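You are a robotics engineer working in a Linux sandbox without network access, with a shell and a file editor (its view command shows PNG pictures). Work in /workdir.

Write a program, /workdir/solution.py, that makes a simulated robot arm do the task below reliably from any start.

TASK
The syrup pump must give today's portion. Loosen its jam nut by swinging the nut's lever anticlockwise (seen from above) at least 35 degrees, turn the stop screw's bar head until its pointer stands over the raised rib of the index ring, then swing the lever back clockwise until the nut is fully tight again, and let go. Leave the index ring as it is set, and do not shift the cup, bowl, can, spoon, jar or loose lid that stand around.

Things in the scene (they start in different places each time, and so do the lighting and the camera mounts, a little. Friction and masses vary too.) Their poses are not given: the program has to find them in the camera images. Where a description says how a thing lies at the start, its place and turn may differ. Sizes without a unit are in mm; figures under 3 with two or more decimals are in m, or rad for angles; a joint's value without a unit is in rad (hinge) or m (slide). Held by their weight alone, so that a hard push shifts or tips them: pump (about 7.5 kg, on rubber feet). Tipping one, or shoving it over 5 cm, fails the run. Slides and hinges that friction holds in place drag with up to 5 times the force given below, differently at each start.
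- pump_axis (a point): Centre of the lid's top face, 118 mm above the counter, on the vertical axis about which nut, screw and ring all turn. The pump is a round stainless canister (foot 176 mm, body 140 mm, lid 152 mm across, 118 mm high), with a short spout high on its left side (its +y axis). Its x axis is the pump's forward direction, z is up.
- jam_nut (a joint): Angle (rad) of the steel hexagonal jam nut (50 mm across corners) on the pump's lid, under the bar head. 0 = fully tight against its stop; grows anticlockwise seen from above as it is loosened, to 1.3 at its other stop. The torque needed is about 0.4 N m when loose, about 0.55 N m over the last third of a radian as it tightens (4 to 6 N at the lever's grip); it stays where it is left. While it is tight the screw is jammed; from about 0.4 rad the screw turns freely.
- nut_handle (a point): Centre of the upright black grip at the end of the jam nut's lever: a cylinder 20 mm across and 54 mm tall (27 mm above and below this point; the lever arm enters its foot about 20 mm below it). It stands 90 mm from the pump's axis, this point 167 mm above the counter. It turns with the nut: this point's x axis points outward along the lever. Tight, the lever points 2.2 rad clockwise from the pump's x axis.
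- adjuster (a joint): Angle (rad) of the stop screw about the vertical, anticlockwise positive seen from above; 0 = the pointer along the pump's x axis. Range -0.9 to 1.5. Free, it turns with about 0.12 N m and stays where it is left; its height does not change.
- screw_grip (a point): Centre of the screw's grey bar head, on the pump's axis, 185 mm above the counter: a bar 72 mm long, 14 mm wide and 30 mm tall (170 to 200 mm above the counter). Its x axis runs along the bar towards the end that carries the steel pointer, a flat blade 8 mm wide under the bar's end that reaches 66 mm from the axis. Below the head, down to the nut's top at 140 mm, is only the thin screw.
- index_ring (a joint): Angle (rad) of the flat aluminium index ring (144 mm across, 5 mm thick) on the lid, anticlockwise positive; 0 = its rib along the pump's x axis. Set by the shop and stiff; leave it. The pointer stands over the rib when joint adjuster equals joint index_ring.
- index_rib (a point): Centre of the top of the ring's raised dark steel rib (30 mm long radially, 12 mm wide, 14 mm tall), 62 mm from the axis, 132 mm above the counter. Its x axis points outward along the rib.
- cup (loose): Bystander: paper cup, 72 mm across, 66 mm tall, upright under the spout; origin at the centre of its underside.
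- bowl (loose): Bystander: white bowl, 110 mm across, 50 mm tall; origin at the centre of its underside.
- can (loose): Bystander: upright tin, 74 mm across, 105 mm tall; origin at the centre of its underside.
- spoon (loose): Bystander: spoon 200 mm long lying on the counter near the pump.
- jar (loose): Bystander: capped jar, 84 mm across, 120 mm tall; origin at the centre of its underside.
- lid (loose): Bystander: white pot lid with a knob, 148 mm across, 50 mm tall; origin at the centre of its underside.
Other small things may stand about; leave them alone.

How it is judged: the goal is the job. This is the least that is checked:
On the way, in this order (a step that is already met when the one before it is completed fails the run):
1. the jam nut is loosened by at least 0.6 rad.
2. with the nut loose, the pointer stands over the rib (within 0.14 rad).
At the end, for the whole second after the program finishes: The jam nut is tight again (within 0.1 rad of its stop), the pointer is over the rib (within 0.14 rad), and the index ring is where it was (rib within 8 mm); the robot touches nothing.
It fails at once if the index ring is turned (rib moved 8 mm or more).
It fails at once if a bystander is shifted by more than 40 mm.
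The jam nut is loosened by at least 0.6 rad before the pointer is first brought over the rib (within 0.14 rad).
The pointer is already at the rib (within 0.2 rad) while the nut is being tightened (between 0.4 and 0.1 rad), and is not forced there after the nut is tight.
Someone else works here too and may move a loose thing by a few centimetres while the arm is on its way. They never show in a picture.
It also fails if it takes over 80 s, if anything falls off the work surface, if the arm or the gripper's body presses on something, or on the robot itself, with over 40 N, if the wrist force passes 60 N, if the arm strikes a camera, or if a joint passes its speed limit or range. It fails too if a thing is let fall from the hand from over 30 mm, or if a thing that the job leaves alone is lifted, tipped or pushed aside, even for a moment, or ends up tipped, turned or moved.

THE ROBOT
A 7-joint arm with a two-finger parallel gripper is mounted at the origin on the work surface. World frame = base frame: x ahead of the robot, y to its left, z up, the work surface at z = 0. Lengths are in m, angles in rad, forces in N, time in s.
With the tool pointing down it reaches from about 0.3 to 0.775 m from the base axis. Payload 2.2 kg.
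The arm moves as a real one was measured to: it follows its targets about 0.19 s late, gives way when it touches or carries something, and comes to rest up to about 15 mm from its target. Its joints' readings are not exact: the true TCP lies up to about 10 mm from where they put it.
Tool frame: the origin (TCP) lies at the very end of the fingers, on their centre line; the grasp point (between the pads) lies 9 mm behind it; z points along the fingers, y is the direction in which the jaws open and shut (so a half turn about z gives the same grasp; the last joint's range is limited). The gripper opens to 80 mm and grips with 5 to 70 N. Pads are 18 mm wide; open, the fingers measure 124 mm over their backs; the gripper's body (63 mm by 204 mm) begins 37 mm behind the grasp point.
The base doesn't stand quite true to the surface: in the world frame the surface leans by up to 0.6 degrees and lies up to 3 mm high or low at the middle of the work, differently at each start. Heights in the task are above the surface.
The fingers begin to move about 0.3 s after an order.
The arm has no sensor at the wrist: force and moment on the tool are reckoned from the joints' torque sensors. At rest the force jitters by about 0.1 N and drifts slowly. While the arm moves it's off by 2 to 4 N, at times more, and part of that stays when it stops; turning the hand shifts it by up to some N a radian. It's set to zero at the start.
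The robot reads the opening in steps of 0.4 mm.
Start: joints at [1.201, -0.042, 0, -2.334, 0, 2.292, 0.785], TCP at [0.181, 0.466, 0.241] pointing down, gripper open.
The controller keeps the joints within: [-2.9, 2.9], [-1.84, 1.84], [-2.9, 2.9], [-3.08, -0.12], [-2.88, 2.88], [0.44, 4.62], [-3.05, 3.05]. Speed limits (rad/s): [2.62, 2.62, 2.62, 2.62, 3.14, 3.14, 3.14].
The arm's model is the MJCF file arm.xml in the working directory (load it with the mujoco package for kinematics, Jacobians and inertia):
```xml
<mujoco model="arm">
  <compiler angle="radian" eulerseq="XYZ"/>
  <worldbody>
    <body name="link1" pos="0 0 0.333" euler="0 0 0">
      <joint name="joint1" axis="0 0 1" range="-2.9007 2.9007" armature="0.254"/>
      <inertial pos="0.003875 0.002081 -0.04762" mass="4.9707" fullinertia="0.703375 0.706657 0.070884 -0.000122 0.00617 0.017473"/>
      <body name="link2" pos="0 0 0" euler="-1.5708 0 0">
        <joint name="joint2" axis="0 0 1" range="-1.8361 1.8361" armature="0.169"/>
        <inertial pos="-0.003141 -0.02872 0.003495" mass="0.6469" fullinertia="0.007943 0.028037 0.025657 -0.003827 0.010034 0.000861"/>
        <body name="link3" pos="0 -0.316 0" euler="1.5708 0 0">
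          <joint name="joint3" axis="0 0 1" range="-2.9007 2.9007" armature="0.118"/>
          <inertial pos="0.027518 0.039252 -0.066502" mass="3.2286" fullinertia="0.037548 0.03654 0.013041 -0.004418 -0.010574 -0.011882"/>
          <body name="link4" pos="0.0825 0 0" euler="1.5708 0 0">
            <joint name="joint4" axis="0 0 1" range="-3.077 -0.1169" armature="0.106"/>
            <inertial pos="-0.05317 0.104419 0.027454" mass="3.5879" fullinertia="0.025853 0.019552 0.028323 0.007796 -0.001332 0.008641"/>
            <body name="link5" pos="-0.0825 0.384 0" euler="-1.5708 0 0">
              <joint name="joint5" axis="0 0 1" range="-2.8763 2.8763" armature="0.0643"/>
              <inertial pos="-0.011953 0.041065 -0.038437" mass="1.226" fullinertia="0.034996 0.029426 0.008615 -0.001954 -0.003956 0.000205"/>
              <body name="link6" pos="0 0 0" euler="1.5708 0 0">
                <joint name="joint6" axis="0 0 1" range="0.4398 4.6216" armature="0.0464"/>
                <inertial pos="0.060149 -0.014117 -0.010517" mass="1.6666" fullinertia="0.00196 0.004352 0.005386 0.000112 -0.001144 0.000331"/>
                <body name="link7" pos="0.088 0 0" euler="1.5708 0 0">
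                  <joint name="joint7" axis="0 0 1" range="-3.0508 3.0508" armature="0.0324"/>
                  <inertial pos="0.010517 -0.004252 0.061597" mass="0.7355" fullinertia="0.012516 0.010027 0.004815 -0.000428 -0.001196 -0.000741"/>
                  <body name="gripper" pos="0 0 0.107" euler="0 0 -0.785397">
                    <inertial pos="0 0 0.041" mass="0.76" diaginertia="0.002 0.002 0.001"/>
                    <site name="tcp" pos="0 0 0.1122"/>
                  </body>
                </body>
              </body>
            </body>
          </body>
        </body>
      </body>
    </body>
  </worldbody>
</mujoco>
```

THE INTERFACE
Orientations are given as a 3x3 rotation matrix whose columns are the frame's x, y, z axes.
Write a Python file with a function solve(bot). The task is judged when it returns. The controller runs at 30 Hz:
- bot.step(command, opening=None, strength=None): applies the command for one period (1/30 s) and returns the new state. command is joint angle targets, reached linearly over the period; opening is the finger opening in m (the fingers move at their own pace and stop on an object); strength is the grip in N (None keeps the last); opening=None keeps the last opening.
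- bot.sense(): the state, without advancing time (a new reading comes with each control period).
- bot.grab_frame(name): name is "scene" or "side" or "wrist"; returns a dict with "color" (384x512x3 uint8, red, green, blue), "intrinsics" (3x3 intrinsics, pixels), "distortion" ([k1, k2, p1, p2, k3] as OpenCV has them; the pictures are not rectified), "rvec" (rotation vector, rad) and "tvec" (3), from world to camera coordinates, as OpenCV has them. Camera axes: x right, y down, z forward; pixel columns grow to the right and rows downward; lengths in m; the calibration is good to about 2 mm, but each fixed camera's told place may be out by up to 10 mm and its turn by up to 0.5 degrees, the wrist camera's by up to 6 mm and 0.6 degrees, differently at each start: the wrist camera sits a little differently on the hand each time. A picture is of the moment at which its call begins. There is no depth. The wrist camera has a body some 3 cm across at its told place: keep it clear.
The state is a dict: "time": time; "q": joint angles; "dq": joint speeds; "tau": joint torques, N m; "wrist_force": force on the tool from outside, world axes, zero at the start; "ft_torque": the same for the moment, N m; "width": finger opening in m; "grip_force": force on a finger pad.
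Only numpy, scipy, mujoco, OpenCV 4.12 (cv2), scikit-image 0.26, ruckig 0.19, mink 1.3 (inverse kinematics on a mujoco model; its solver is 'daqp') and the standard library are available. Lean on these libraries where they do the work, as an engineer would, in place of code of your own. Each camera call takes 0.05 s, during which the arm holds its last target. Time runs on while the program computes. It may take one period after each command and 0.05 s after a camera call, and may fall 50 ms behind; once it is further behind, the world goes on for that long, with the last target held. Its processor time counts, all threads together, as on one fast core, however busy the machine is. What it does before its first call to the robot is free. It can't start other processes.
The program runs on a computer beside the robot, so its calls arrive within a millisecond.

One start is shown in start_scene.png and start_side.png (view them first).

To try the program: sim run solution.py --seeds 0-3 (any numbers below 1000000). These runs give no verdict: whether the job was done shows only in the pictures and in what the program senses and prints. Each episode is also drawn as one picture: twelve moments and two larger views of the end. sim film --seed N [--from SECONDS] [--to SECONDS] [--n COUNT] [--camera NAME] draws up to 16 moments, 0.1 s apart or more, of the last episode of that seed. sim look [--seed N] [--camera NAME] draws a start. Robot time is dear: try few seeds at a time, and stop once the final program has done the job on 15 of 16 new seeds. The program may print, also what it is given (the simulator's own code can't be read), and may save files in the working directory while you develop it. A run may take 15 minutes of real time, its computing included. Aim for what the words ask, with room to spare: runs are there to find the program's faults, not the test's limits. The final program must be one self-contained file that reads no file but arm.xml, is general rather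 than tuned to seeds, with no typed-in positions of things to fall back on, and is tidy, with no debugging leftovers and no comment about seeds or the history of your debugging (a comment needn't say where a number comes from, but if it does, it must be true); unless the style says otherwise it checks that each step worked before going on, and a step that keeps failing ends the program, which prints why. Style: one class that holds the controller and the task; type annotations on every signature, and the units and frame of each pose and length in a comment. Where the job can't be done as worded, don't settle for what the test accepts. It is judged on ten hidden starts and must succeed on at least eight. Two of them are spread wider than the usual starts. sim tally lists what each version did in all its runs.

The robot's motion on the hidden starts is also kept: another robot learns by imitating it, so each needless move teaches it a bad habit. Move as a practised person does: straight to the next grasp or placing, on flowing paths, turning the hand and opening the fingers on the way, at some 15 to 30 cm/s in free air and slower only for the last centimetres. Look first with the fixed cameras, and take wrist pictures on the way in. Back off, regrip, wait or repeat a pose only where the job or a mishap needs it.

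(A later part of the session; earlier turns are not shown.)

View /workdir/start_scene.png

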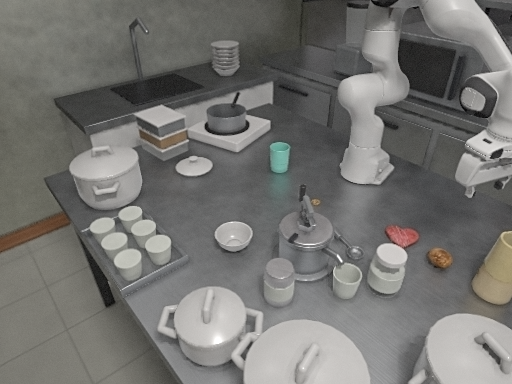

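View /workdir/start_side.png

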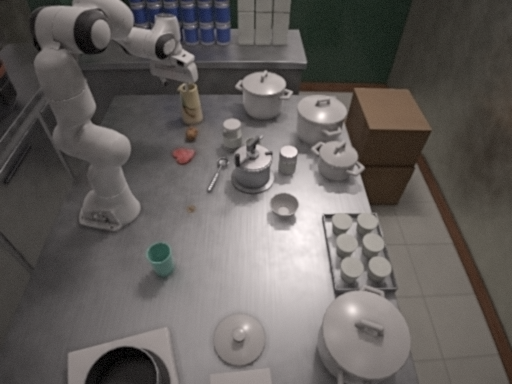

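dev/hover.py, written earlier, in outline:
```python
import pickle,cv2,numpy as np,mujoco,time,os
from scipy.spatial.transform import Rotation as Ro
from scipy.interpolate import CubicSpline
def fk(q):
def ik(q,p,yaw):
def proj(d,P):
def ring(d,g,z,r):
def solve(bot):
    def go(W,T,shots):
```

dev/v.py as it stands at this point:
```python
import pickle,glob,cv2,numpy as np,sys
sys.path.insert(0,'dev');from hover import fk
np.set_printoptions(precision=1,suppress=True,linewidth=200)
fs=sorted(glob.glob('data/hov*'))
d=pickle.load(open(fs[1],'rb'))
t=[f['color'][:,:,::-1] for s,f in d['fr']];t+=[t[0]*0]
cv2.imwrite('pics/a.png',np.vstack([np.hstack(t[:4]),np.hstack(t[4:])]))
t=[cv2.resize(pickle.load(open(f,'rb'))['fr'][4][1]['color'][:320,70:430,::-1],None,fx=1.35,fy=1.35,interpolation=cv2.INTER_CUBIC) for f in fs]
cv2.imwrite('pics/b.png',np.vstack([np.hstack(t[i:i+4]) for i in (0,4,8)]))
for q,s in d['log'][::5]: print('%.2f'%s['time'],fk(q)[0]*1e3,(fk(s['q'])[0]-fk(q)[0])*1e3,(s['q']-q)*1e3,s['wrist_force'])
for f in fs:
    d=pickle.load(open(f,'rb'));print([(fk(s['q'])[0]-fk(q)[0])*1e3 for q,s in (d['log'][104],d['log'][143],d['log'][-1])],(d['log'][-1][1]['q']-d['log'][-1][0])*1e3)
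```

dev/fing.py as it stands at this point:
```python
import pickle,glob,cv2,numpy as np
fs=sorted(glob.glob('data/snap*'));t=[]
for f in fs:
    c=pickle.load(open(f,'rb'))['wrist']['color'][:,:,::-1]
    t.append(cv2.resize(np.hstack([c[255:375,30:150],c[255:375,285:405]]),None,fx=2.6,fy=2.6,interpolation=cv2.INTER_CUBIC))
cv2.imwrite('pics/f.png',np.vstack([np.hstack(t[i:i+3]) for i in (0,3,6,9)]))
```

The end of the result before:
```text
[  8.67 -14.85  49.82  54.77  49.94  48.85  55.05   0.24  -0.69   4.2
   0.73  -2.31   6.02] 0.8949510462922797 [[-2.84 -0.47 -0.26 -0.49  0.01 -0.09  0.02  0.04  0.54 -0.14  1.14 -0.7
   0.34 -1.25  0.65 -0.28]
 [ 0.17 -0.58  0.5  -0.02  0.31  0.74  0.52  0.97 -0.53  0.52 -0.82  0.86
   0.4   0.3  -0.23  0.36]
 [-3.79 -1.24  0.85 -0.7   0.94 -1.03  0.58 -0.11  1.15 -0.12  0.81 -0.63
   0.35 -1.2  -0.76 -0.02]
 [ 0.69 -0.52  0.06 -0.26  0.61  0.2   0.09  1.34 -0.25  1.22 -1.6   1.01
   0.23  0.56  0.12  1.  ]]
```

```bash
cd /workdir; cat > solution.py <<'E'
"""Set the syrup pump's portion: loosen the jam nut, turn the pointer to the rib, tighten the nut.

Lengths are in m, angles in rad, forces in N, times in s.  Frames:
  world  the robot's base frame, as the joint readings give it;
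  tool   origin at the fingertips, z along the fingers, y along the jaws' travel;
  part   origin on the counter under the pump's axis, z up, x outward along the lever, bar or rib.
A "pose" is the tool pointing down: [x, y, z (m, world), heading of its x axis (rad, world)].
A "pump" is [x, y, z (m, world: the part frames' origin), lever, bar, rib heading (rad, world)].
"""
from typing import Any, Callable, Iterator

import cv2
import mujoco
import numpy as np
from scipy.interpolate import BSpline
from scipy.ndimage import gaussian_filter1d
from scipy.spatial.transform import Rotation

Array = np.ndarray
View = dict[str, Any]  # a picture with its gradient and calibration, see make_view

LEVER, BAR, RIB = 3, 4, 5  # where the headings stand in a pump
PERIOD = 1 / 30            # s

# The pump (m and rad, part frames).
LEVER_RADIUS = 0.090
GRIP_RADIUS = 0.010
BAR_WIDTH = 0.014
TIGHT_HEADING = -2.2              # the tight lever, from the pump's x axis
SCREW_RANGE = (-1.05, 1.65)       # the screw's travel from the pump's x axis, with a margin

# The job.
LOOSEN = 0.82                     # rad that the lever is swung
GRIP_HEIGHT = 0.162               # m above the counter: fingertips on the lever's grip
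BAR_HEIGHT = 0.177                # m above the counter: fingertips on the bar
CLEAR_HEIGHT = 0.225              # m above the counter: fingertips pass over everything
VIEW_HEIGHT = 0.300               # m above the counter: the wrist camera sees the whole lid
OPENING = 0.046                   # m between the pads on the way to a grasp
TRIES = 3

# The arm.
LAG = 0.17                        # s by which the targets lead the wanted motion
SPEED, CREEP, ACCEL = 0.28, 0.06, 0.6  # m/s in free air, m/s on arrival, m/s^2


def wrap(angle: Array | float) -> Array | float:
    """The angle (rad) brought into [-pi, pi)."""
    return (angle + np.pi) % (2 * np.pi) - np.pi


def ease(share: float) -> float:
    """Smooth step from 0 to 1 as share goes from 0 to 1."""
    return 0.5 - 0.5 * np.cos(np.pi * np.clip(share, 0.0, 1.0))


def pointing_down(heading: float) -> Array:
    """Rotation (tool to world) of the tool pointing down with its x axis at a heading (rad)."""
    c, s = np.cos(heading), np.sin(heading)
    return np.array([[c, s, 0.0], [s, -c, 0.0], [0.0, 0.0, -1.0]])


def place(points: Array, origin: Array, heading: Array | float) -> Array:
    """Points (m, part frame) in the world, for one heading (rad) or a leading axis of many."""
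    heading = np.reshape(heading, np.shape(heading) + (1,) * (points.ndim - 1))
    c, s = np.cos(heading), np.sin(heading)
    x, y, z = np.moveaxis(points, -1, 0)
    return np.stack([c * x - s * y, s * x + c * y, z + 0 * c], -1) + origin


def line(start: tuple, end: tuple, count: int) -> Array:
    """A straight edge as short strokes, shape (count, 2 ends, 3), in the ends' unit and frame."""
    knots = np.linspace(start, end, count + 1)
    return np.stack([knots[:-1], knots[1:]], 1)


def circle(x: float, radius: float, z: float, count: int) -> Array:
    """A level circle about (x, 0, z) (m, part frame) as short strokes."""
    turn = np.linspace(0, 2 * np.pi, count, endpoint=False)[:, None] + [-0.02, 0.02]
    return np.stack([x + radius * np.cos(turn), radius * np.sin(turn), z + 0 * turn], -1)


def mirrored(*edges: Array) -> Array:
    """The strokes together with their mirror images in y."""
    half = np.concatenate(edges)
    return np.concatenate([half, half * [1, -1, 1]])


# Outlines (m, part frames).
RIM_EDGES = np.concatenate([circle(0, 0.072, 0.123, 60), circle(0, 0.076, 0.118, 40)])
PART_EDGES = {
    LEVER: circle(LEVER_RADIUS, GRIP_RADIUS, 0.193, 20),
    BAR: mirrored(line((-0.033, 0.007, 0.199), (0.033, 0.007, 0.199), 18),
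                  line((0.036, 0, 0.199), (0.036, 0.005, 0.199), 2),
                  line((-0.036, 0, 0.199), (-0.036, 0.005, 0.199), 2),
                  line((0.042, 0.004, 0.169), (0.064, 0.004, 0.169), 8)),
    RIB: mirrored(line((0.049, 0.006, 0.131), (0.075, 0.006, 0.131), 10),
                  line((0.047, 0, 0.131), (0.047, 0.005, 0.131), 2),
                  line((0.077, 0, 0.131), (0.077, 0.005, 0.131), 2)),
}
# Centre lines of the dark parts (m, part frames), and how far (m) to each side it is lighter.
DARK_CORES = {
    LEVER: (line((LEVER_RADIUS, 0, 0.148), (LEVER_RADIUS, 0, 0.188), 6), 0.017),
    RIB: (line((0.050, 0, 0.127), (0.074, 0, 0.127), 5), 0.015),
}
# Outline of the fully open fingertips (m, tool frame).
FINGER_EDGES = 1e-3 * mirrored(
    line((8.7, 41.5, 0), (8.7, 54, 0), 8),
    line((8.7, 49.9, -1), (8.7, 49.9, -14), 7),
    line((8.7, 54.8, -1), (8.7, 55, -14), 5),
    line((8.7, 41, -14.9), (8.7, 48.5, -14.9), 4),
    line((7.5, 48.9, -14.9), (-7.5, 48.9, -14.9), 8),
    line((-8.7, 41, -14.9), (-8.7, 48.5, -14.9), 6),
    line((-8.7, 40.2, -10), (-8.7, 40.2, -14), 3))


def make_view(frame: dict[str, Any]) -> View:
    """Log brightness and its gradient, with the camera's turn and place (m) in the world."""
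    grey = cv2.cvtColor(frame["color"], cv2.COLOR_RGB2GRAY).astype(np.float32)
    light = cv2.GaussianBlur(cv2.log(grey + 12), (0, 0), 0.7)
    slope = cv2.merge([cv2.Sobel(light, -1, 1, 0, scale=1 / 8),
                       cv2.Sobel(light, -1, 0, 1, scale=1 / 8)])
    turn = cv2.Rodrigues(np.asarray(frame["rvec"], float))[0].T
    return {"light": light, "slope": slope, "turn": turn, "eye": -turn @ np.ravel(frame["tvec"]),
            "matrix": np.asarray(frame["intrinsics"]), "lens": np.ravel(frame["distortion"])}


def project(view: View, points: Array) -> Array:
    """Pixels of points (m, world) of any shape; OpenCV's lens model without its Jacobians."""
    local = (points.reshape(-1, 3) - view["eye"]) @ view["turn"]
    x, y = local[:, 0] / local[:, 2], local[:, 1] / local[:, 2]
    k1, k2, p1, p2, k3 = view["lens"]
    r2 = np.minimum(x * x + y * y, 2.0)
    gain = 1 + r2 * (k1 + r2 * (k2 + r2 * k3)) + 2 * (p1 * y + p2 * x)
    matrix = view["matrix"]
    pixels = np.stack([matrix[0, 0] * (x * gain + p2 * r2) + matrix[0, 2],
                       matrix[1, 1] * (y * gain + p1 * r2) + matrix[1, 2]], -1)
    return pixels.reshape(points.shape[:-1] + (2,))


def sample(image: Array, pixels: Array) -> Array:
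    """The image's values at pixels of any shape."""
    grid = pixels.reshape(-1, pixels.shape[-2], 2).astype(np.float32)
    values = cv2.remap(image, grid, None, cv2.INTER_LINEAR, borderMode=cv2.BORDER_REPLICATE)
    return values.reshape(pixels.shape[:-1] + image.shape[2:])


def in_picture(view: View, pixels: Array) -> Array:
    """Which of the pixels lie inside the picture."""
    rows, columns = view["light"].shape
    u, v = pixels[..., 0], pixels[..., 1]
    return (u > 2) & (u < columns - 3) & (v > 2) & (v < rows - 3)


def stroke_pixels(view: View, strokes: Array) -> tuple[Array, Array]:
    """Middles (pixels) and unit normals, in the picture, of strokes (m, world)."""
    ends = project(view, strokes)
    along = ends[..., 1, :] - ends[..., 0, :]
    along /= np.hypot(along[..., :1], along[..., 1:]) + 1e-9
    return (ends[..., 0, :] + ends[..., 1, :]) / 2, along[..., ::-1] * [1, -1]


def edge_strength(view: View, pixels: Array, normals: Array) -> Array:
    """From 0 to 1: how clearly an edge with the given normal passes through each pixel."""
    slope = sample(view["slope"], pixels)
    gx, gy = slope[..., 0], slope[..., 1]
    across = (gx * normals[..., 0] + gy * normals[..., 1]) ** 2
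    along = gx * gx + gy * gy - across
    return across / (across + 4 * along + 0.04 ** 2) * in_picture(view, pixels)


def edge_score(view: View, strokes: Array) -> Array:
    """Mean edge strength of an outline (m, world), or of each of many."""
    return edge_strength(view, *stroke_pixels(view, strokes)).mean(-1)


def dark_score(view: View, part: int, origin: Array, headings: Array) -> Array:
    """For each heading (rad): how much darker the part would be than both of its sides."""
    core, reach = DARK_CORES[part]
    strokes = place(core, origin, headings)
    pixels, normals = stroke_pixels(view, strokes)
    depth = (strokes[..., 0, :] - view["eye"]) @ view["turn"][:, 2:]
    side = normals * reach * view["matrix"][0, 0] / depth
    left, middle, right = (sample(view["light"], pixels + k * side) for k in (-1, 0, 1))
    contrast = np.clip(np.minimum(left, right) - middle, -0.2, 0.6)
    return (contrast * in_picture(view, pixels)).mean(-1)


def circle_map(view: View, xs: Array, ys: Array, z: float, radius: float) -> Array:
    """For each centre of a grid (m, world): evidence of a level circle of this radius (m)."""
    cell = xs[1] - xs[0]
    grid = np.stack([*np.meshgrid(xs, ys), np.full((len(ys), len(xs)), z)], -1)
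    plan = sample(view["light"], project(view, grid))
    gx, gy = cv2.Sobel(plan, -1, 1, 0, scale=1 / 8), cv2.Sobel(plan, -1, 0, 1, scale=1 / 8)
    power = gx * gx + gy * gy + 0.02 ** 2
    half = int(radius / cell) + 3
    u, v = np.meshgrid(*[np.arange(-half, half + 1) * cell] * 2)
    band = np.exp(-0.5 * ((np.hypot(u, v) - radius) / 0.002) ** 2)
    band, doubled = band / band.sum(), 2 * np.arctan2(v, u)
    return (cv2.filter2D((gx * gx - gy * gy) / power, -1, band * np.cos(doubled))
            + cv2.filter2D(2 * gx * gy / power, -1, band * np.sin(doubled)))


def fit_edges(view: View, outline: Callable[[Array], Array], guess: Array, spread: Array,
              reaches: tuple[float, ...]) -> Array:
    """Parameters that lay outline(parameters) (m, world) on the picture's nearby edges.

    spread is how far each parameter is expected to be from the guess; one robust Gauss-Newton
    step is made for each reach (pixels) within which edges are sought.
    """
    found = guess.copy()
    pixels, normals = stroke_pixels(view, outline(guess))
    moved = np.array([project(view, outline(guess + step).mean(-2))
                      for step in np.diag(spread * 0.01)])
    jacobian = ((moved - project(view, outline(guess).mean(-2))) * normals).sum(-1).T / 0.01
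    for reach in reaches:
        pixels, normals = stroke_pixels(view, outline(found))
        shifts = np.linspace(-reach, reach, 21)
        probes = pixels[:, None] + shifts[:, None] * normals[:, None]
        across = np.abs((sample(view["slope"], probes) * normals[:, None]).sum(-1))
        crest = (across[:, 1:-1] >= across[:, :-2]) & (across[:, 1:-1] > across[:, 2:])
        strength = edge_strength(view, probes, normals[:, None])[:, 1:-1] * crest
        strength = strength * np.exp(-1.5 * (shifts[1:-1] / reach) ** 2)
        miss, weight = shifts[1:-1][strength.argmax(1)], strength.max(1)
        step = np.zeros(len(guess))
        for _ in range(3):
            robust = weight / (1 + ((miss - jacobian @ step) / (0.3 * reach)) ** 2)
            step = np.linalg.solve(jacobian.T * robust @ jacobian + np.eye(len(guess)),
                                   jacobian.T @ (robust * miss) - (found - guess) / spread)
        found = found + step * spread
    return found


def pump_outline(pump: Array, parts: tuple[int, ...]) -> Array:
    """Strokes (m, world) of the lid's rim and of the given parts."""
    return np.concatenate([RIM_EDGES + pump[:3]]
                          + [place(PART_EDGES[part], pump[:3], pump[part]) for part in parts])


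def find_pump(views: list[View]) -> Array | None:
    """The pump, to a centimetre or two, from the fixed cameras; its bar is not yet measured."""
    xs, ys = np.arange(0.20, 0.88, 0.004), np.arange(-0.48, 0.56, 0.004)  # m, world
    maps = [circle_map(view, xs, ys, 0.119, 0.075) + 0.6 * circle_map(view, xs, ys, 0.008, 0.088)
            for view in views]
    # Each camera's calibration may put the pump a few cells from where the other does.
    both = sum(cv2.GaussianBlur(cv2.dilate(one, np.ones((7, 7))), (0, 0), 1) for one in maps)
    both[np.hypot(*np.meshgrid(xs, ys)) > 0.78] = 0
    headings = np.arange(-np.pi, np.pi, 0.04)
    from_forward = wrap(headings - headings[:, None] + TIGHT_HEADING)
    possible = (from_forward > SCREW_RANGE[0]) & (from_forward < SCREW_RANGE[1])
    best, pump = 1.0, None
    for _ in range(4):
        row, column = np.unravel_index(both.argmax(), both.shape)
        top, left = max(row - 5, 0), max(column - 5, 0)
        origins, dark = [], {LEVER: 0.0, RIB: 0.0}
        for view, one in zip(views, maps):
            j, i = cv2.minMaxLoc(one[top:row + 6, left:column + 6])[3]
            origins.append(np.array([xs[left + j], ys[top + i], 0.0]))
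            for part in dark:
                dark[part] += gaussian_filter1d(
                    dark_score(view, part, origins[-1], headings), 1.5, mode="wrap")
        pairs = dark[LEVER][:, None] + 0.6 * dark[RIB] * possible
        lever, rib = headings[list(np.unravel_index(pairs.argmax(), pairs.shape))]
        score = both[row, column] + pairs.max()
        if score > best:
            best, pump = score, np.array([*np.mean(origins, 0), lever, rib, rib])
        both[max(row - 12, 0):row + 13, max(column - 12, 0):column + 13] = 0
    return pump


def find_mount_error(views: list[View]) -> Iterator[Array | None]:
    """Where the wrist camera is, less where it is told to be (m, tool frame), from the fingers.

    The views are given in the tool frame.  Yields None between stages, then the answer.
    """
    span = np.arange(-0.008, 0.0081, 0.001)
    shifts = np.stack(np.meshgrid(span, span, span[2::3]), -1).reshape(-1, 3)
    normals = stroke_pixels(views[0], FINGER_EDGES)[1]
    pixels = project(views[0], FINGER_EDGES.mean(1) - shifts[:, None])
    scores = 0.0
    for view in views:
        yield None
        scores += edge_strength(view, pixels, normals).mean(-1)
    yield np.median([fit_edges(view, lambda shift: FINGER_EDGES - shift, shifts[scores.argmax()],
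                               np.full(3, 0.003), (3, 2)) for view in views], 0)


def find_lid(view: View, origin: Array) -> Array:
    """The part frames' origin (m, world) from a wrist picture, sought widely about a guess."""
    span = np.arange(-0.140, 0.1401, 0.002)
    evidence = circle_map(view, origin[0] + span, origin[1] + span, origin[2] + 0.121, 0.074)
    column, row = cv2.minMaxLoc(evidence[35:-35, 35:-35])[3]
    origin = origin + [span[column + 35], span[row + 35], 0.0]
    # Slide along the line of sight, which changes only the rim's size, and a little across it.
    sight = origin + [0, 0, 0.121] - view["eye"]
    near = np.arange(-0.003, 0.0031, 0.0015)
    across = np.stack(np.meshgrid(near, near, [0.0]), -1).reshape(-1, 1, 3)
    along = np.arange(-0.018, 0.0181, 0.003)[:, None] * sight / sight[2]
    origins = origin + (across + along).reshape(-1, 3)
    return origins[edge_score(view, RIM_EDGES + origins[:, None, None]).argmax()]


def find_heading(view: View, part: int, origin: Array, low: float, high: float) -> float:
    """The heading (rad, world) between two bounds at which the part best fits a wrist picture."""
    headings = np.arange(low, high, 0.015)
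    scores = edge_score(view, place(PART_EDGES[part], origin, headings))
    if part in DARK_CORES:
        scores = scores + dark_score(view, part, origin, headings)
    return headings[gaussian_filter1d(scores, 1.0).argmax()]
E
cat > dev/pt.py <<'E'
import pickle,glob,cv2,numpy as np,sys,time
sys.path[:0]=['dev','.'];from hover import fk
from solution import *
np.set_printoptions(precision=3,suppress=True,linewidth=200)
cv2.setNumThreads(1)
def draw(img,v,S,k=3):
    for p in project(v,S.mean(1)): cv2.circle(img,tuple(((p+.5)*k-.5).round().astype(int).tolist()),1,(0,0,255),-1)
T=[];F=[];SH=[]
for f in sorted(glob.glob('data/hov*')):
    d=pickle.load(open(f,'rb'));t=time.time()
    p=find_pump([make_view(d[n]) for n in ('scene','side')]);t1=time.time()
    def tv(s,fr):
        v=make_view(fr);P,R=fk(s['q']);v['eye']=R.T@(v['eye']-P);v['turn']=R.T@v['turn'];return v
    vs=[tv(d['s'],d['wrist'])]+[tv(*x) for x in d['fr']]
    sh=list(find_mount_error(vs[:1]))[-1];t2=time.time()
    allsh=np.array([list(find_mount_error([v]))[-1] for v in vs])
    print(f,p,'mount',sh*1e3,np.abs(allsh-np.median(allsh,0)).max(0)*1e3,'t %.3f %.3f'%(t1-t,t2-t1));SH.append(np.median(allsh,0))
    im=cv2.resize(d['wrist']['color'][:,:,::-1],None,fx=3,fy=3,interpolation=cv2.INTER_CUBIC);draw(im,vs[0],FINGER_EDGES-sh);F.append(np.hstack([im[780:1110,120:420],im[780:1110,900:1200]]))
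    for i in (1,2,3,4,6):
        s,fr=d['fr'][i];t=time.time();v=make_view(fr);v['eye']=v['eye']+fk(s['q'])[1]@sh
        e=p.copy();e[:3]=find_lid(v,p[:3]);e[:3]=fit_edges(v,lambda o:RIM_EDGES+o,e[:3],np.full(3,.005),(3,2));t1=time.time()
        e[3]=find_heading(v,LEVER,e[:3],p[3]-.5,p[3]+.5)
        for k in (BAR,RIB): e[k]=find_heading(v,k,e[:3],*(p[3]+2.2+np.array(SCREW_RANGE)))
        t2=time.time();e0=e.copy()
        e=fit_edges(v,lambda x:pump_outline(x,(3,4,5)),e,np.array([.005]*3+[.05]*3),(5,3,2))
        print('   ',i,e[:3]*1e3,e[3:],(e-e0)[:3]*1e3,np.array([edge_score(v,RIM_EDGES+e[:3])]+[edge_score(v,place(PART_EDGES[k],e[:3],e[k])) for k in (3,4,5)]),'t %.3f %.3f %.3f'%(t1-t,t2-t1,time.time()-t2))
        if i==3:
            im=cv2.resize(fr['color'][:,:,::-1],None,fx=2,fy=2,interpolation=cv2.INTER_CUBIC);draw(im,v,pump_outline(e,(3,4,5)),2);T.append(im[:640,330:810])
print(np.array(SH)*1e3,np.mean(SH,0)*1e3)
cv2.imwrite('pics/a.png',np.vstack([np.hstack(T[i:i+4]) for i in (0,4,8)]))
cv2.imwrite('pics/f.png',np.vstack([np.hstack(F[i:i+3]) for i in (0,3,6,9)]))
E
OMP_NUM_THREADS=1 python dev/pt.py
```

View /workdir/pics/a.png

View /workdir/pics/f.png

```text
data/hov_0.468_0.099.pkl [ 0.468  0.1    0.    -1.942  0.218  0.218] mount [2.084 2.148 2.699] [0.075 0.061 0.4  ] t 0.147 0.036
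    1 [465.853  93.253  -6.345] [-1.937  1.371  0.189] [ 0.208  0.06  -0.048] [0.633 0.177 0.657 0.731] t 0.029 0.005 0.005
    2 [464.035  94.788  -7.449] [-1.936  1.392  0.211] [ 0.006 -0.105  0.41 ] [0.603 0.266 0.532 0.859] t 0.031 0.005 0.005
    3 [462.23   97.08   -4.667] [-1.911  1.384  0.198] [-0.399  0.16   1.49 ] [0.543 0.583 0.738 0.734] t 0.030 0.005 0.005
    4 [462.939  97.673  -7.019] [-1.923  1.284  0.203] [0.3   0.174 0.714] [0.542 0.365 0.399 0.87 ] t 0.030 0.005 0.005
    6 [461.286  96.558  -5.223] [-1.91   1.416  0.207] [-0.213  0.016  0.694] [0.511 0.245 0.539 0.616] t 0.030 0.005 0.005
data/hov_0.471_-0.012.pkl [ 0.474 -0.008  0.    -2.182 -0.022 -0.022] mount [ 4.78  -2.942  2.866] [0.201 0.138 0.201] t 0.140 0.031
    1 [483.33  -13.446  -3.204] [-2.091  0.904 -0.003] [-0.042  0.302  1.043] [0.601 0.288 0.268 0.557] t 0.030 0.005 0.005
    2 [481.147 -11.157  -3.962] [-2.177  0.936  0.029] [0.065 0.199 0.688] [0.632 0.261 0.476 0.566] t 0.031 0.005 0.005
    3 [480.573  -9.767  -2.604] [-2.167  0.897 -0.009] [ 0.283 -0.229  1.372] [0.615 0.423 0.736 0.792] t 0.029 0.005 0.005
    4 [479.888  -9.406  -2.883] [-2.159  0.894 -0.011] [0.138 0.101 0.446] [0.588 0.444 0.74  0.842] t 0.031 0.005 0.005
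    6 [479.55  -11.041  -1.817] [-2.152  0.901 -0.012] [0.242 0.092 0.254] [0.666 0.161 0.689 0.549] t 0.031 0.005 0.005
data/hov_0.489_0.093.pkl [ 0.494  0.094  0.    -2.582 -0.142 -0.142] mount [0.927 1.366 3.228] [0.065 0.081 0.079] t 0.139 0.026
    1 [504.221  76.847  -0.722] [-2.705  0.584 -0.196] [-0.063  0.387  1.4  ] [0.528 0.489 0.532 0.117] t 0.030 0.005 0.005
    2 [502.18   77.537  -4.835] [-2.481  0.587 -0.096] [-0.102  0.122 -0.011] [0.638 0.282 0.539 0.605] t 0.029 0.005 0.005
    3 [501.05   78.311  -5.184] [-2.492  0.565 -0.082] [-0.126 -0.095  0.329] [0.61  0.248 0.593 0.76 ] t 0.029 0.005 0.005
    4 [500.651  78.543  -5.101] [-2.488  0.599 -0.081] [ 0.074 -0.28   0.421] [0.592 0.305 0.561 0.774] t 0.030 0.005 0.005
    6 [500.564  77.551  -3.348] [-2.474  0.545 -0.09 ] [-0.246 -0.219 -0.322] [0.653 0.163 0.418 0.562] t 0.031 0.005 0.005
data/hov_0.495_0.159.pkl [ 0.498  0.16   0.    -2.022 -0.062 -0.062] mount [ 5.592 -0.995  0.247] [0.129 0.066 0.399] t 0.138 0.033
    1 [499.538 143.247  -3.243] [-2.065  1.159 -0.116] [0.12  0.253 0.6  ] [0.584 0.18  0.278 0.775] t 0.030 0.004 0.005
    2 [497.81  144.184  -4.686] [-2.027  1.152 -0.111] [0.092 0.128 0.288] [0.618 0.15  0.356 0.703] t 0.029 0.004 0.005
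    3 [496.216 145.359  -4.145] [-2.029  1.168 -0.104] [-0.187 -0.039  1.062] [0.563 0.455 0.499 0.678] t 0.030 0.004 0.005
    4 [495.586 145.949  -4.889] [-2.024  1.179 -0.105] [-0.314  0.024  0.763] [0.532 0.427 0.626 0.593] t 0.030 0.004 0.005
    6 [496.164 146.83   -1.716] [-2.011  1.235 -0.123] [0.037 0.159 0.319] [0.584 0.    0.401 0.785] t 0.030 0.004 0.005
data/hov_0.501_0.129.pkl [ 0.502  0.13   0.    -2.422 -0.502 -0.502] mount [ 4.817  3.362 -0.675] [0.062 0.132 0.108] t 0.144 0.031
    1 [509.374 104.505  -6.328] [-2.722 -0.703 -0.468] [0.367 0.375 1.918] [0.536 0.405 0.29  0.377] t 0.030 0.005 0.005
    2 [507.16  106.685  -5.064] [-2.44   0.596 -0.461] [-0.212  0.076  0.519] [0.601 0.359 0.451 0.508] t 0.030 0.005 0.005
    3 [506.274 107.434  -5.106] [-2.442  0.559 -0.457] [ 0.091 -0.202  0.436] [0.603 0.347 0.568 0.81 ] t 0.031 0.005 0.005
    4 [505.878 108.004  -4.887] [-2.425  0.572 -0.461] [-0.12  -0.136  0.238] [0.612 0.355 0.627 0.763] t 0.030 0.005 0.005
    6 [505.521 106.51   -3.03 ] [-2.429  0.568 -0.463] [ 0.155 -0.171  0.243] [0.69  0.049 0.639 0.545] t 0.029 0.005 0.005
data/hov_0.516_-0.021.pkl [ 0.516 -0.016  0.    -2.102  0.018  0.018] mount [ 0.619 -1.049  3.627] [1.225 0.691 1.917] t 0.139 0.023
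    1 [512.526 -27.814  -6.982] [-2.063  0.849  0.016] [-0.212  0.141  0.521] [0.609 0.181 0.66  0.616] t 0.030 0.005 0.005
    2 [510.798 -26.531  -9.534] [-2.108  0.869  0.004] [-0.105  0.044 -0.162] [0.714 0.237 0.503 0.644] t 0.030 0.005 0.005
    3 [509.681 -25.396  -9.568] [-2.138  0.892  0.023] [-0.139 -0.027  0.592] [0.648 0.3   0.541 0.652] t 0.030 0.005 0.005
    4 [508.994 -24.97   -9.326] [-2.135  0.895  0.022] [-0.053  0.044  0.363] [0.623 0.304 0.593 0.711] t 0.030 0.005 0.005
    6 [508.943 -26.229  -7.458] [-2.111  0.888  0.006] [0.082 0.132 0.193] [0.68  0.164 0.508 0.625] t 0.030 0.005 0.005
data/hov_0.525_0.042.pkl [ 0.524  0.042  0.    -2.662 -0.222 -0.222] mount [ 6.099 -1.623 -0.22 ] [0.335 0.178 0.414] t 0.139 0.028
    1 [528.058  32.286  -3.069] [-2.752  0.472 -0.661] [ 0.039 -0.893 -2.194] [0.354 0.259 0.307 0.159] t 0.030 0.005 0.005
    2 [525.049  34.226  -6.197] [-2.696  0.308 -0.242] [-0.887  0.623  2.653] [0.458 0.687 0.407 0.512] t 0.031 0.005 0.005
    3 [524.682  35.396  -9.703] [-2.697  0.329 -0.255] [-0.329 -0.049  1.185] [0.428 0.388 0.489 0.727] t 0.030 0.004 0.005
    4 [523.556  37.201 -10.209] [-2.681  0.343 -0.265] [-0.392  0.26   0.915] [0.444 0.349 0.557 0.781] t 0.031 0.005 0.005
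    6 [523.094  35.41   -8.818] [-2.696  0.283 -0.289] [0.03  0.027 0.04 ] [0.583 0.289 0.439 0.717] t 0.030 0.005 0.005
data/hov_0.540_0.078.pkl [ 0.54   0.08   0.    -2.422 -0.222 -0.222] mount [ 0.392 -0.321 -3.012] [0.317 0.295 0.435] t 0.137 0.026
    1 [553.572  75.454  -1.661] [-2.35   0.889 -0.184] [-0.165  0.127  1.097] [0.573 0.146 0.701 0.4  ] t 0.030 0.005 0.005
    2 [551.003  76.477  -3.279] [-2.438  0.884 -0.232] [-0.101 -0.018  0.376] [0.621 0.486 0.698 0.615] t 0.031 0.005 0.005
    3 [549.772  77.671  -3.228] [-2.434  0.89  -0.254] [-0.103  0.107  0.227] [0.641 0.476 0.73  0.801] t 0.030 0.005 0.005
    4 [549.181  78.096  -3.069] [-2.423  0.896 -0.257] [0.016 0.245 0.704] [0.556 0.48  0.691 0.804] t 0.030 0.005 0.005
    6 [549.263  76.289  -2.434] [-2.432  0.913 -0.213] [-0.066  0.052  0.031] [0.639 0.086 0.53  0.566] t 0.030 0.005 0.005
data/hov_0.549_0.039.pkl [ 0.55   0.04   0.    -2.382  0.058  0.058] mount [ 0.841 -2.078  6.079] [0.127 0.061 0.082] t 0.139 0.025
    1 [550.18   34.795  -1.505] [-2.658  1.006 -0.06 ] [0.252 0.276 1.301] [0.531 0.244 0.557 0.649] t 0.029 0.005 0.005
    2 [547.91   35.539  -3.829] [-2.332  1.016 -0.069] [-0.011 -0.082  0.837] [0.556 0.481 0.642 0.654] t 0.030 0.005 0.005
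    3 [546.536  36.713  -4.077] [-2.329  1.023 -0.071] [-0.046  0.047  0.58 ] [0.542 0.415 0.705 0.821] t 0.029 0.004 0.005
    4 [545.863  37.217  -3.724] [-2.325  1.017 -0.076] [-0.14   0.105  0.91 ] [0.513 0.465 0.722 0.786] t 0.029 0.005 0.005
    6 [545.421  36.179  -2.087] [-2.311  1.028 -0.072] [-0.059  0.091  0.033] [0.605 0.035 0.723 0.595] t 0.030 0.005 0.005
data/hov_0.567_0.135.pkl [ 0.57   0.136  0.    -1.742  0.338  0.338] mount [3.398 3.849 2.876] [0.107 0.033 0.095] t 0.137 0.023
    1 [569.999 124.321  -6.415] [-1.754  1.323  0.461] [0.098 0.425 0.881] [0.616 0.354 0.46  0.46 ] t 0.029 0.005 0.005
    2 [567.377 125.394  -7.172] [-1.747  1.315  0.42 ] [0.203 0.02  0.503] [0.612 0.351 0.624 0.542] t 0.030 0.005 0.005
    3 [565.84  126.179  -7.171] [-1.744  1.319  0.388] [-0.067 -0.183  0.693] [0.539 0.402 0.741 0.592] t 0.029 0.004 0.005
    4 [565.213 126.564  -6.916] [-1.735  1.33   0.381] [-0.208 -0.004  0.875] [0.536 0.457 0.736 0.482] t 0.029 0.004 0.005
    6 [564.637 125.326  -4.905] [-1.746  1.337  0.411] [-0.278 -0.003  0.529] [0.524 0.117 0.617 0.455] t 0.029 0.005 0.005
data/hov_0.579_0.087.pkl [ 0.582  0.09   0.    -2.462 -0.462 -0.462] mount [ 0.982 -2.532  3.208] [0.246 0.053 0.118] t 0.138 0.026
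    1 [595.087  76.776  -2.964] [-2.503  0.737 -0.49 ] [-0.054  0.527  0.42 ] [0.431 0.385 0.331 0.385] t 0.029 0.005 0.005
    2 [590.35   76.767  -4.265] [-2.465  0.813 -0.468] [-0.292 -0.047  0.423] [0.502 0.708 0.302 0.632] t 0.031 0.005 0.005
    3 [590.709  77.602  -7.707] [-2.468  0.75  -0.485] [-0.402 -0.196  0.062] [0.525 0.285 0.457 0.763] t 0.031 0.005 0.005
    4 [590.308  77.857  -7.03 ] [-2.473  0.808 -0.481] [-0.356 -0.058 -0.76 ] [0.458 0.324 0.331 0.79 ] t 0.030 0.005 0.005
    6 [588.135  77.2    -3.531] [-2.46   0.754 -0.466] [-0.29   0.056  0.004] [0.543 0.288 0.547 0.588] t 0.030 0.005 0.005
data/hov_0.585_0.072.pkl [ 0.586  0.072  0.    -2.422 -0.262 -0.262] mount [-4.176 -1.037 -0.097] [0.195 0.113 0.219] t 0.139 0.025
    1 [592.254  63.329  -3.728] [-2.351  0.55  -0.304] [ 0.088 -0.419 -2.256] [0.416 0.129 0.576 0.391] t 0.030 0.005 0.005
    2 [590.211  64.056  -6.856] [-2.435  0.47  -0.309] [-0.263  0.062  1.063] [0.605 0.544 0.426 0.611] t 0.031 0.005 0.005
    3 [589.146  64.912  -7.064] [-2.425  0.513 -0.307] [ 0.212  0.036 -0.154] [0.589 0.511 0.539 0.786] t 0.030 0.005 0.005
    4 [588.769  64.999  -7.094] [-2.425  0.553 -0.304] [ 0.169  0.254 -0.403] [0.559 0.506 0.476 0.8  ] t 0.030 0.005 0.005
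    6 [589.115  65.502  -5.085] [-2.431  0.517 -0.327] [-0.074 -0.028  0.065] [0.637 0.22  0.48  0.667] t 0.030 0.005 0.005
[[ 2.106  2.111  3.099]
 [ 4.579 -2.804  3.066]
 [ 0.907  1.366  3.266]
 [ 5.513 -0.931  0.646]
 [ 4.809  3.34  -0.587]
 [-0.606 -0.474  5.507]
 [ 6.345 -1.768 -0.47 ]
 [ 0.377 -0.303 -3.024]
 [ 0.829 -2.045  6.157]
 [ 3.291  3.858  2.929]
 [ 1.027 -2.543  3.207]
 [-4.185 -0.994 -0.058]] [ 2.083 -0.099  1.978]
```

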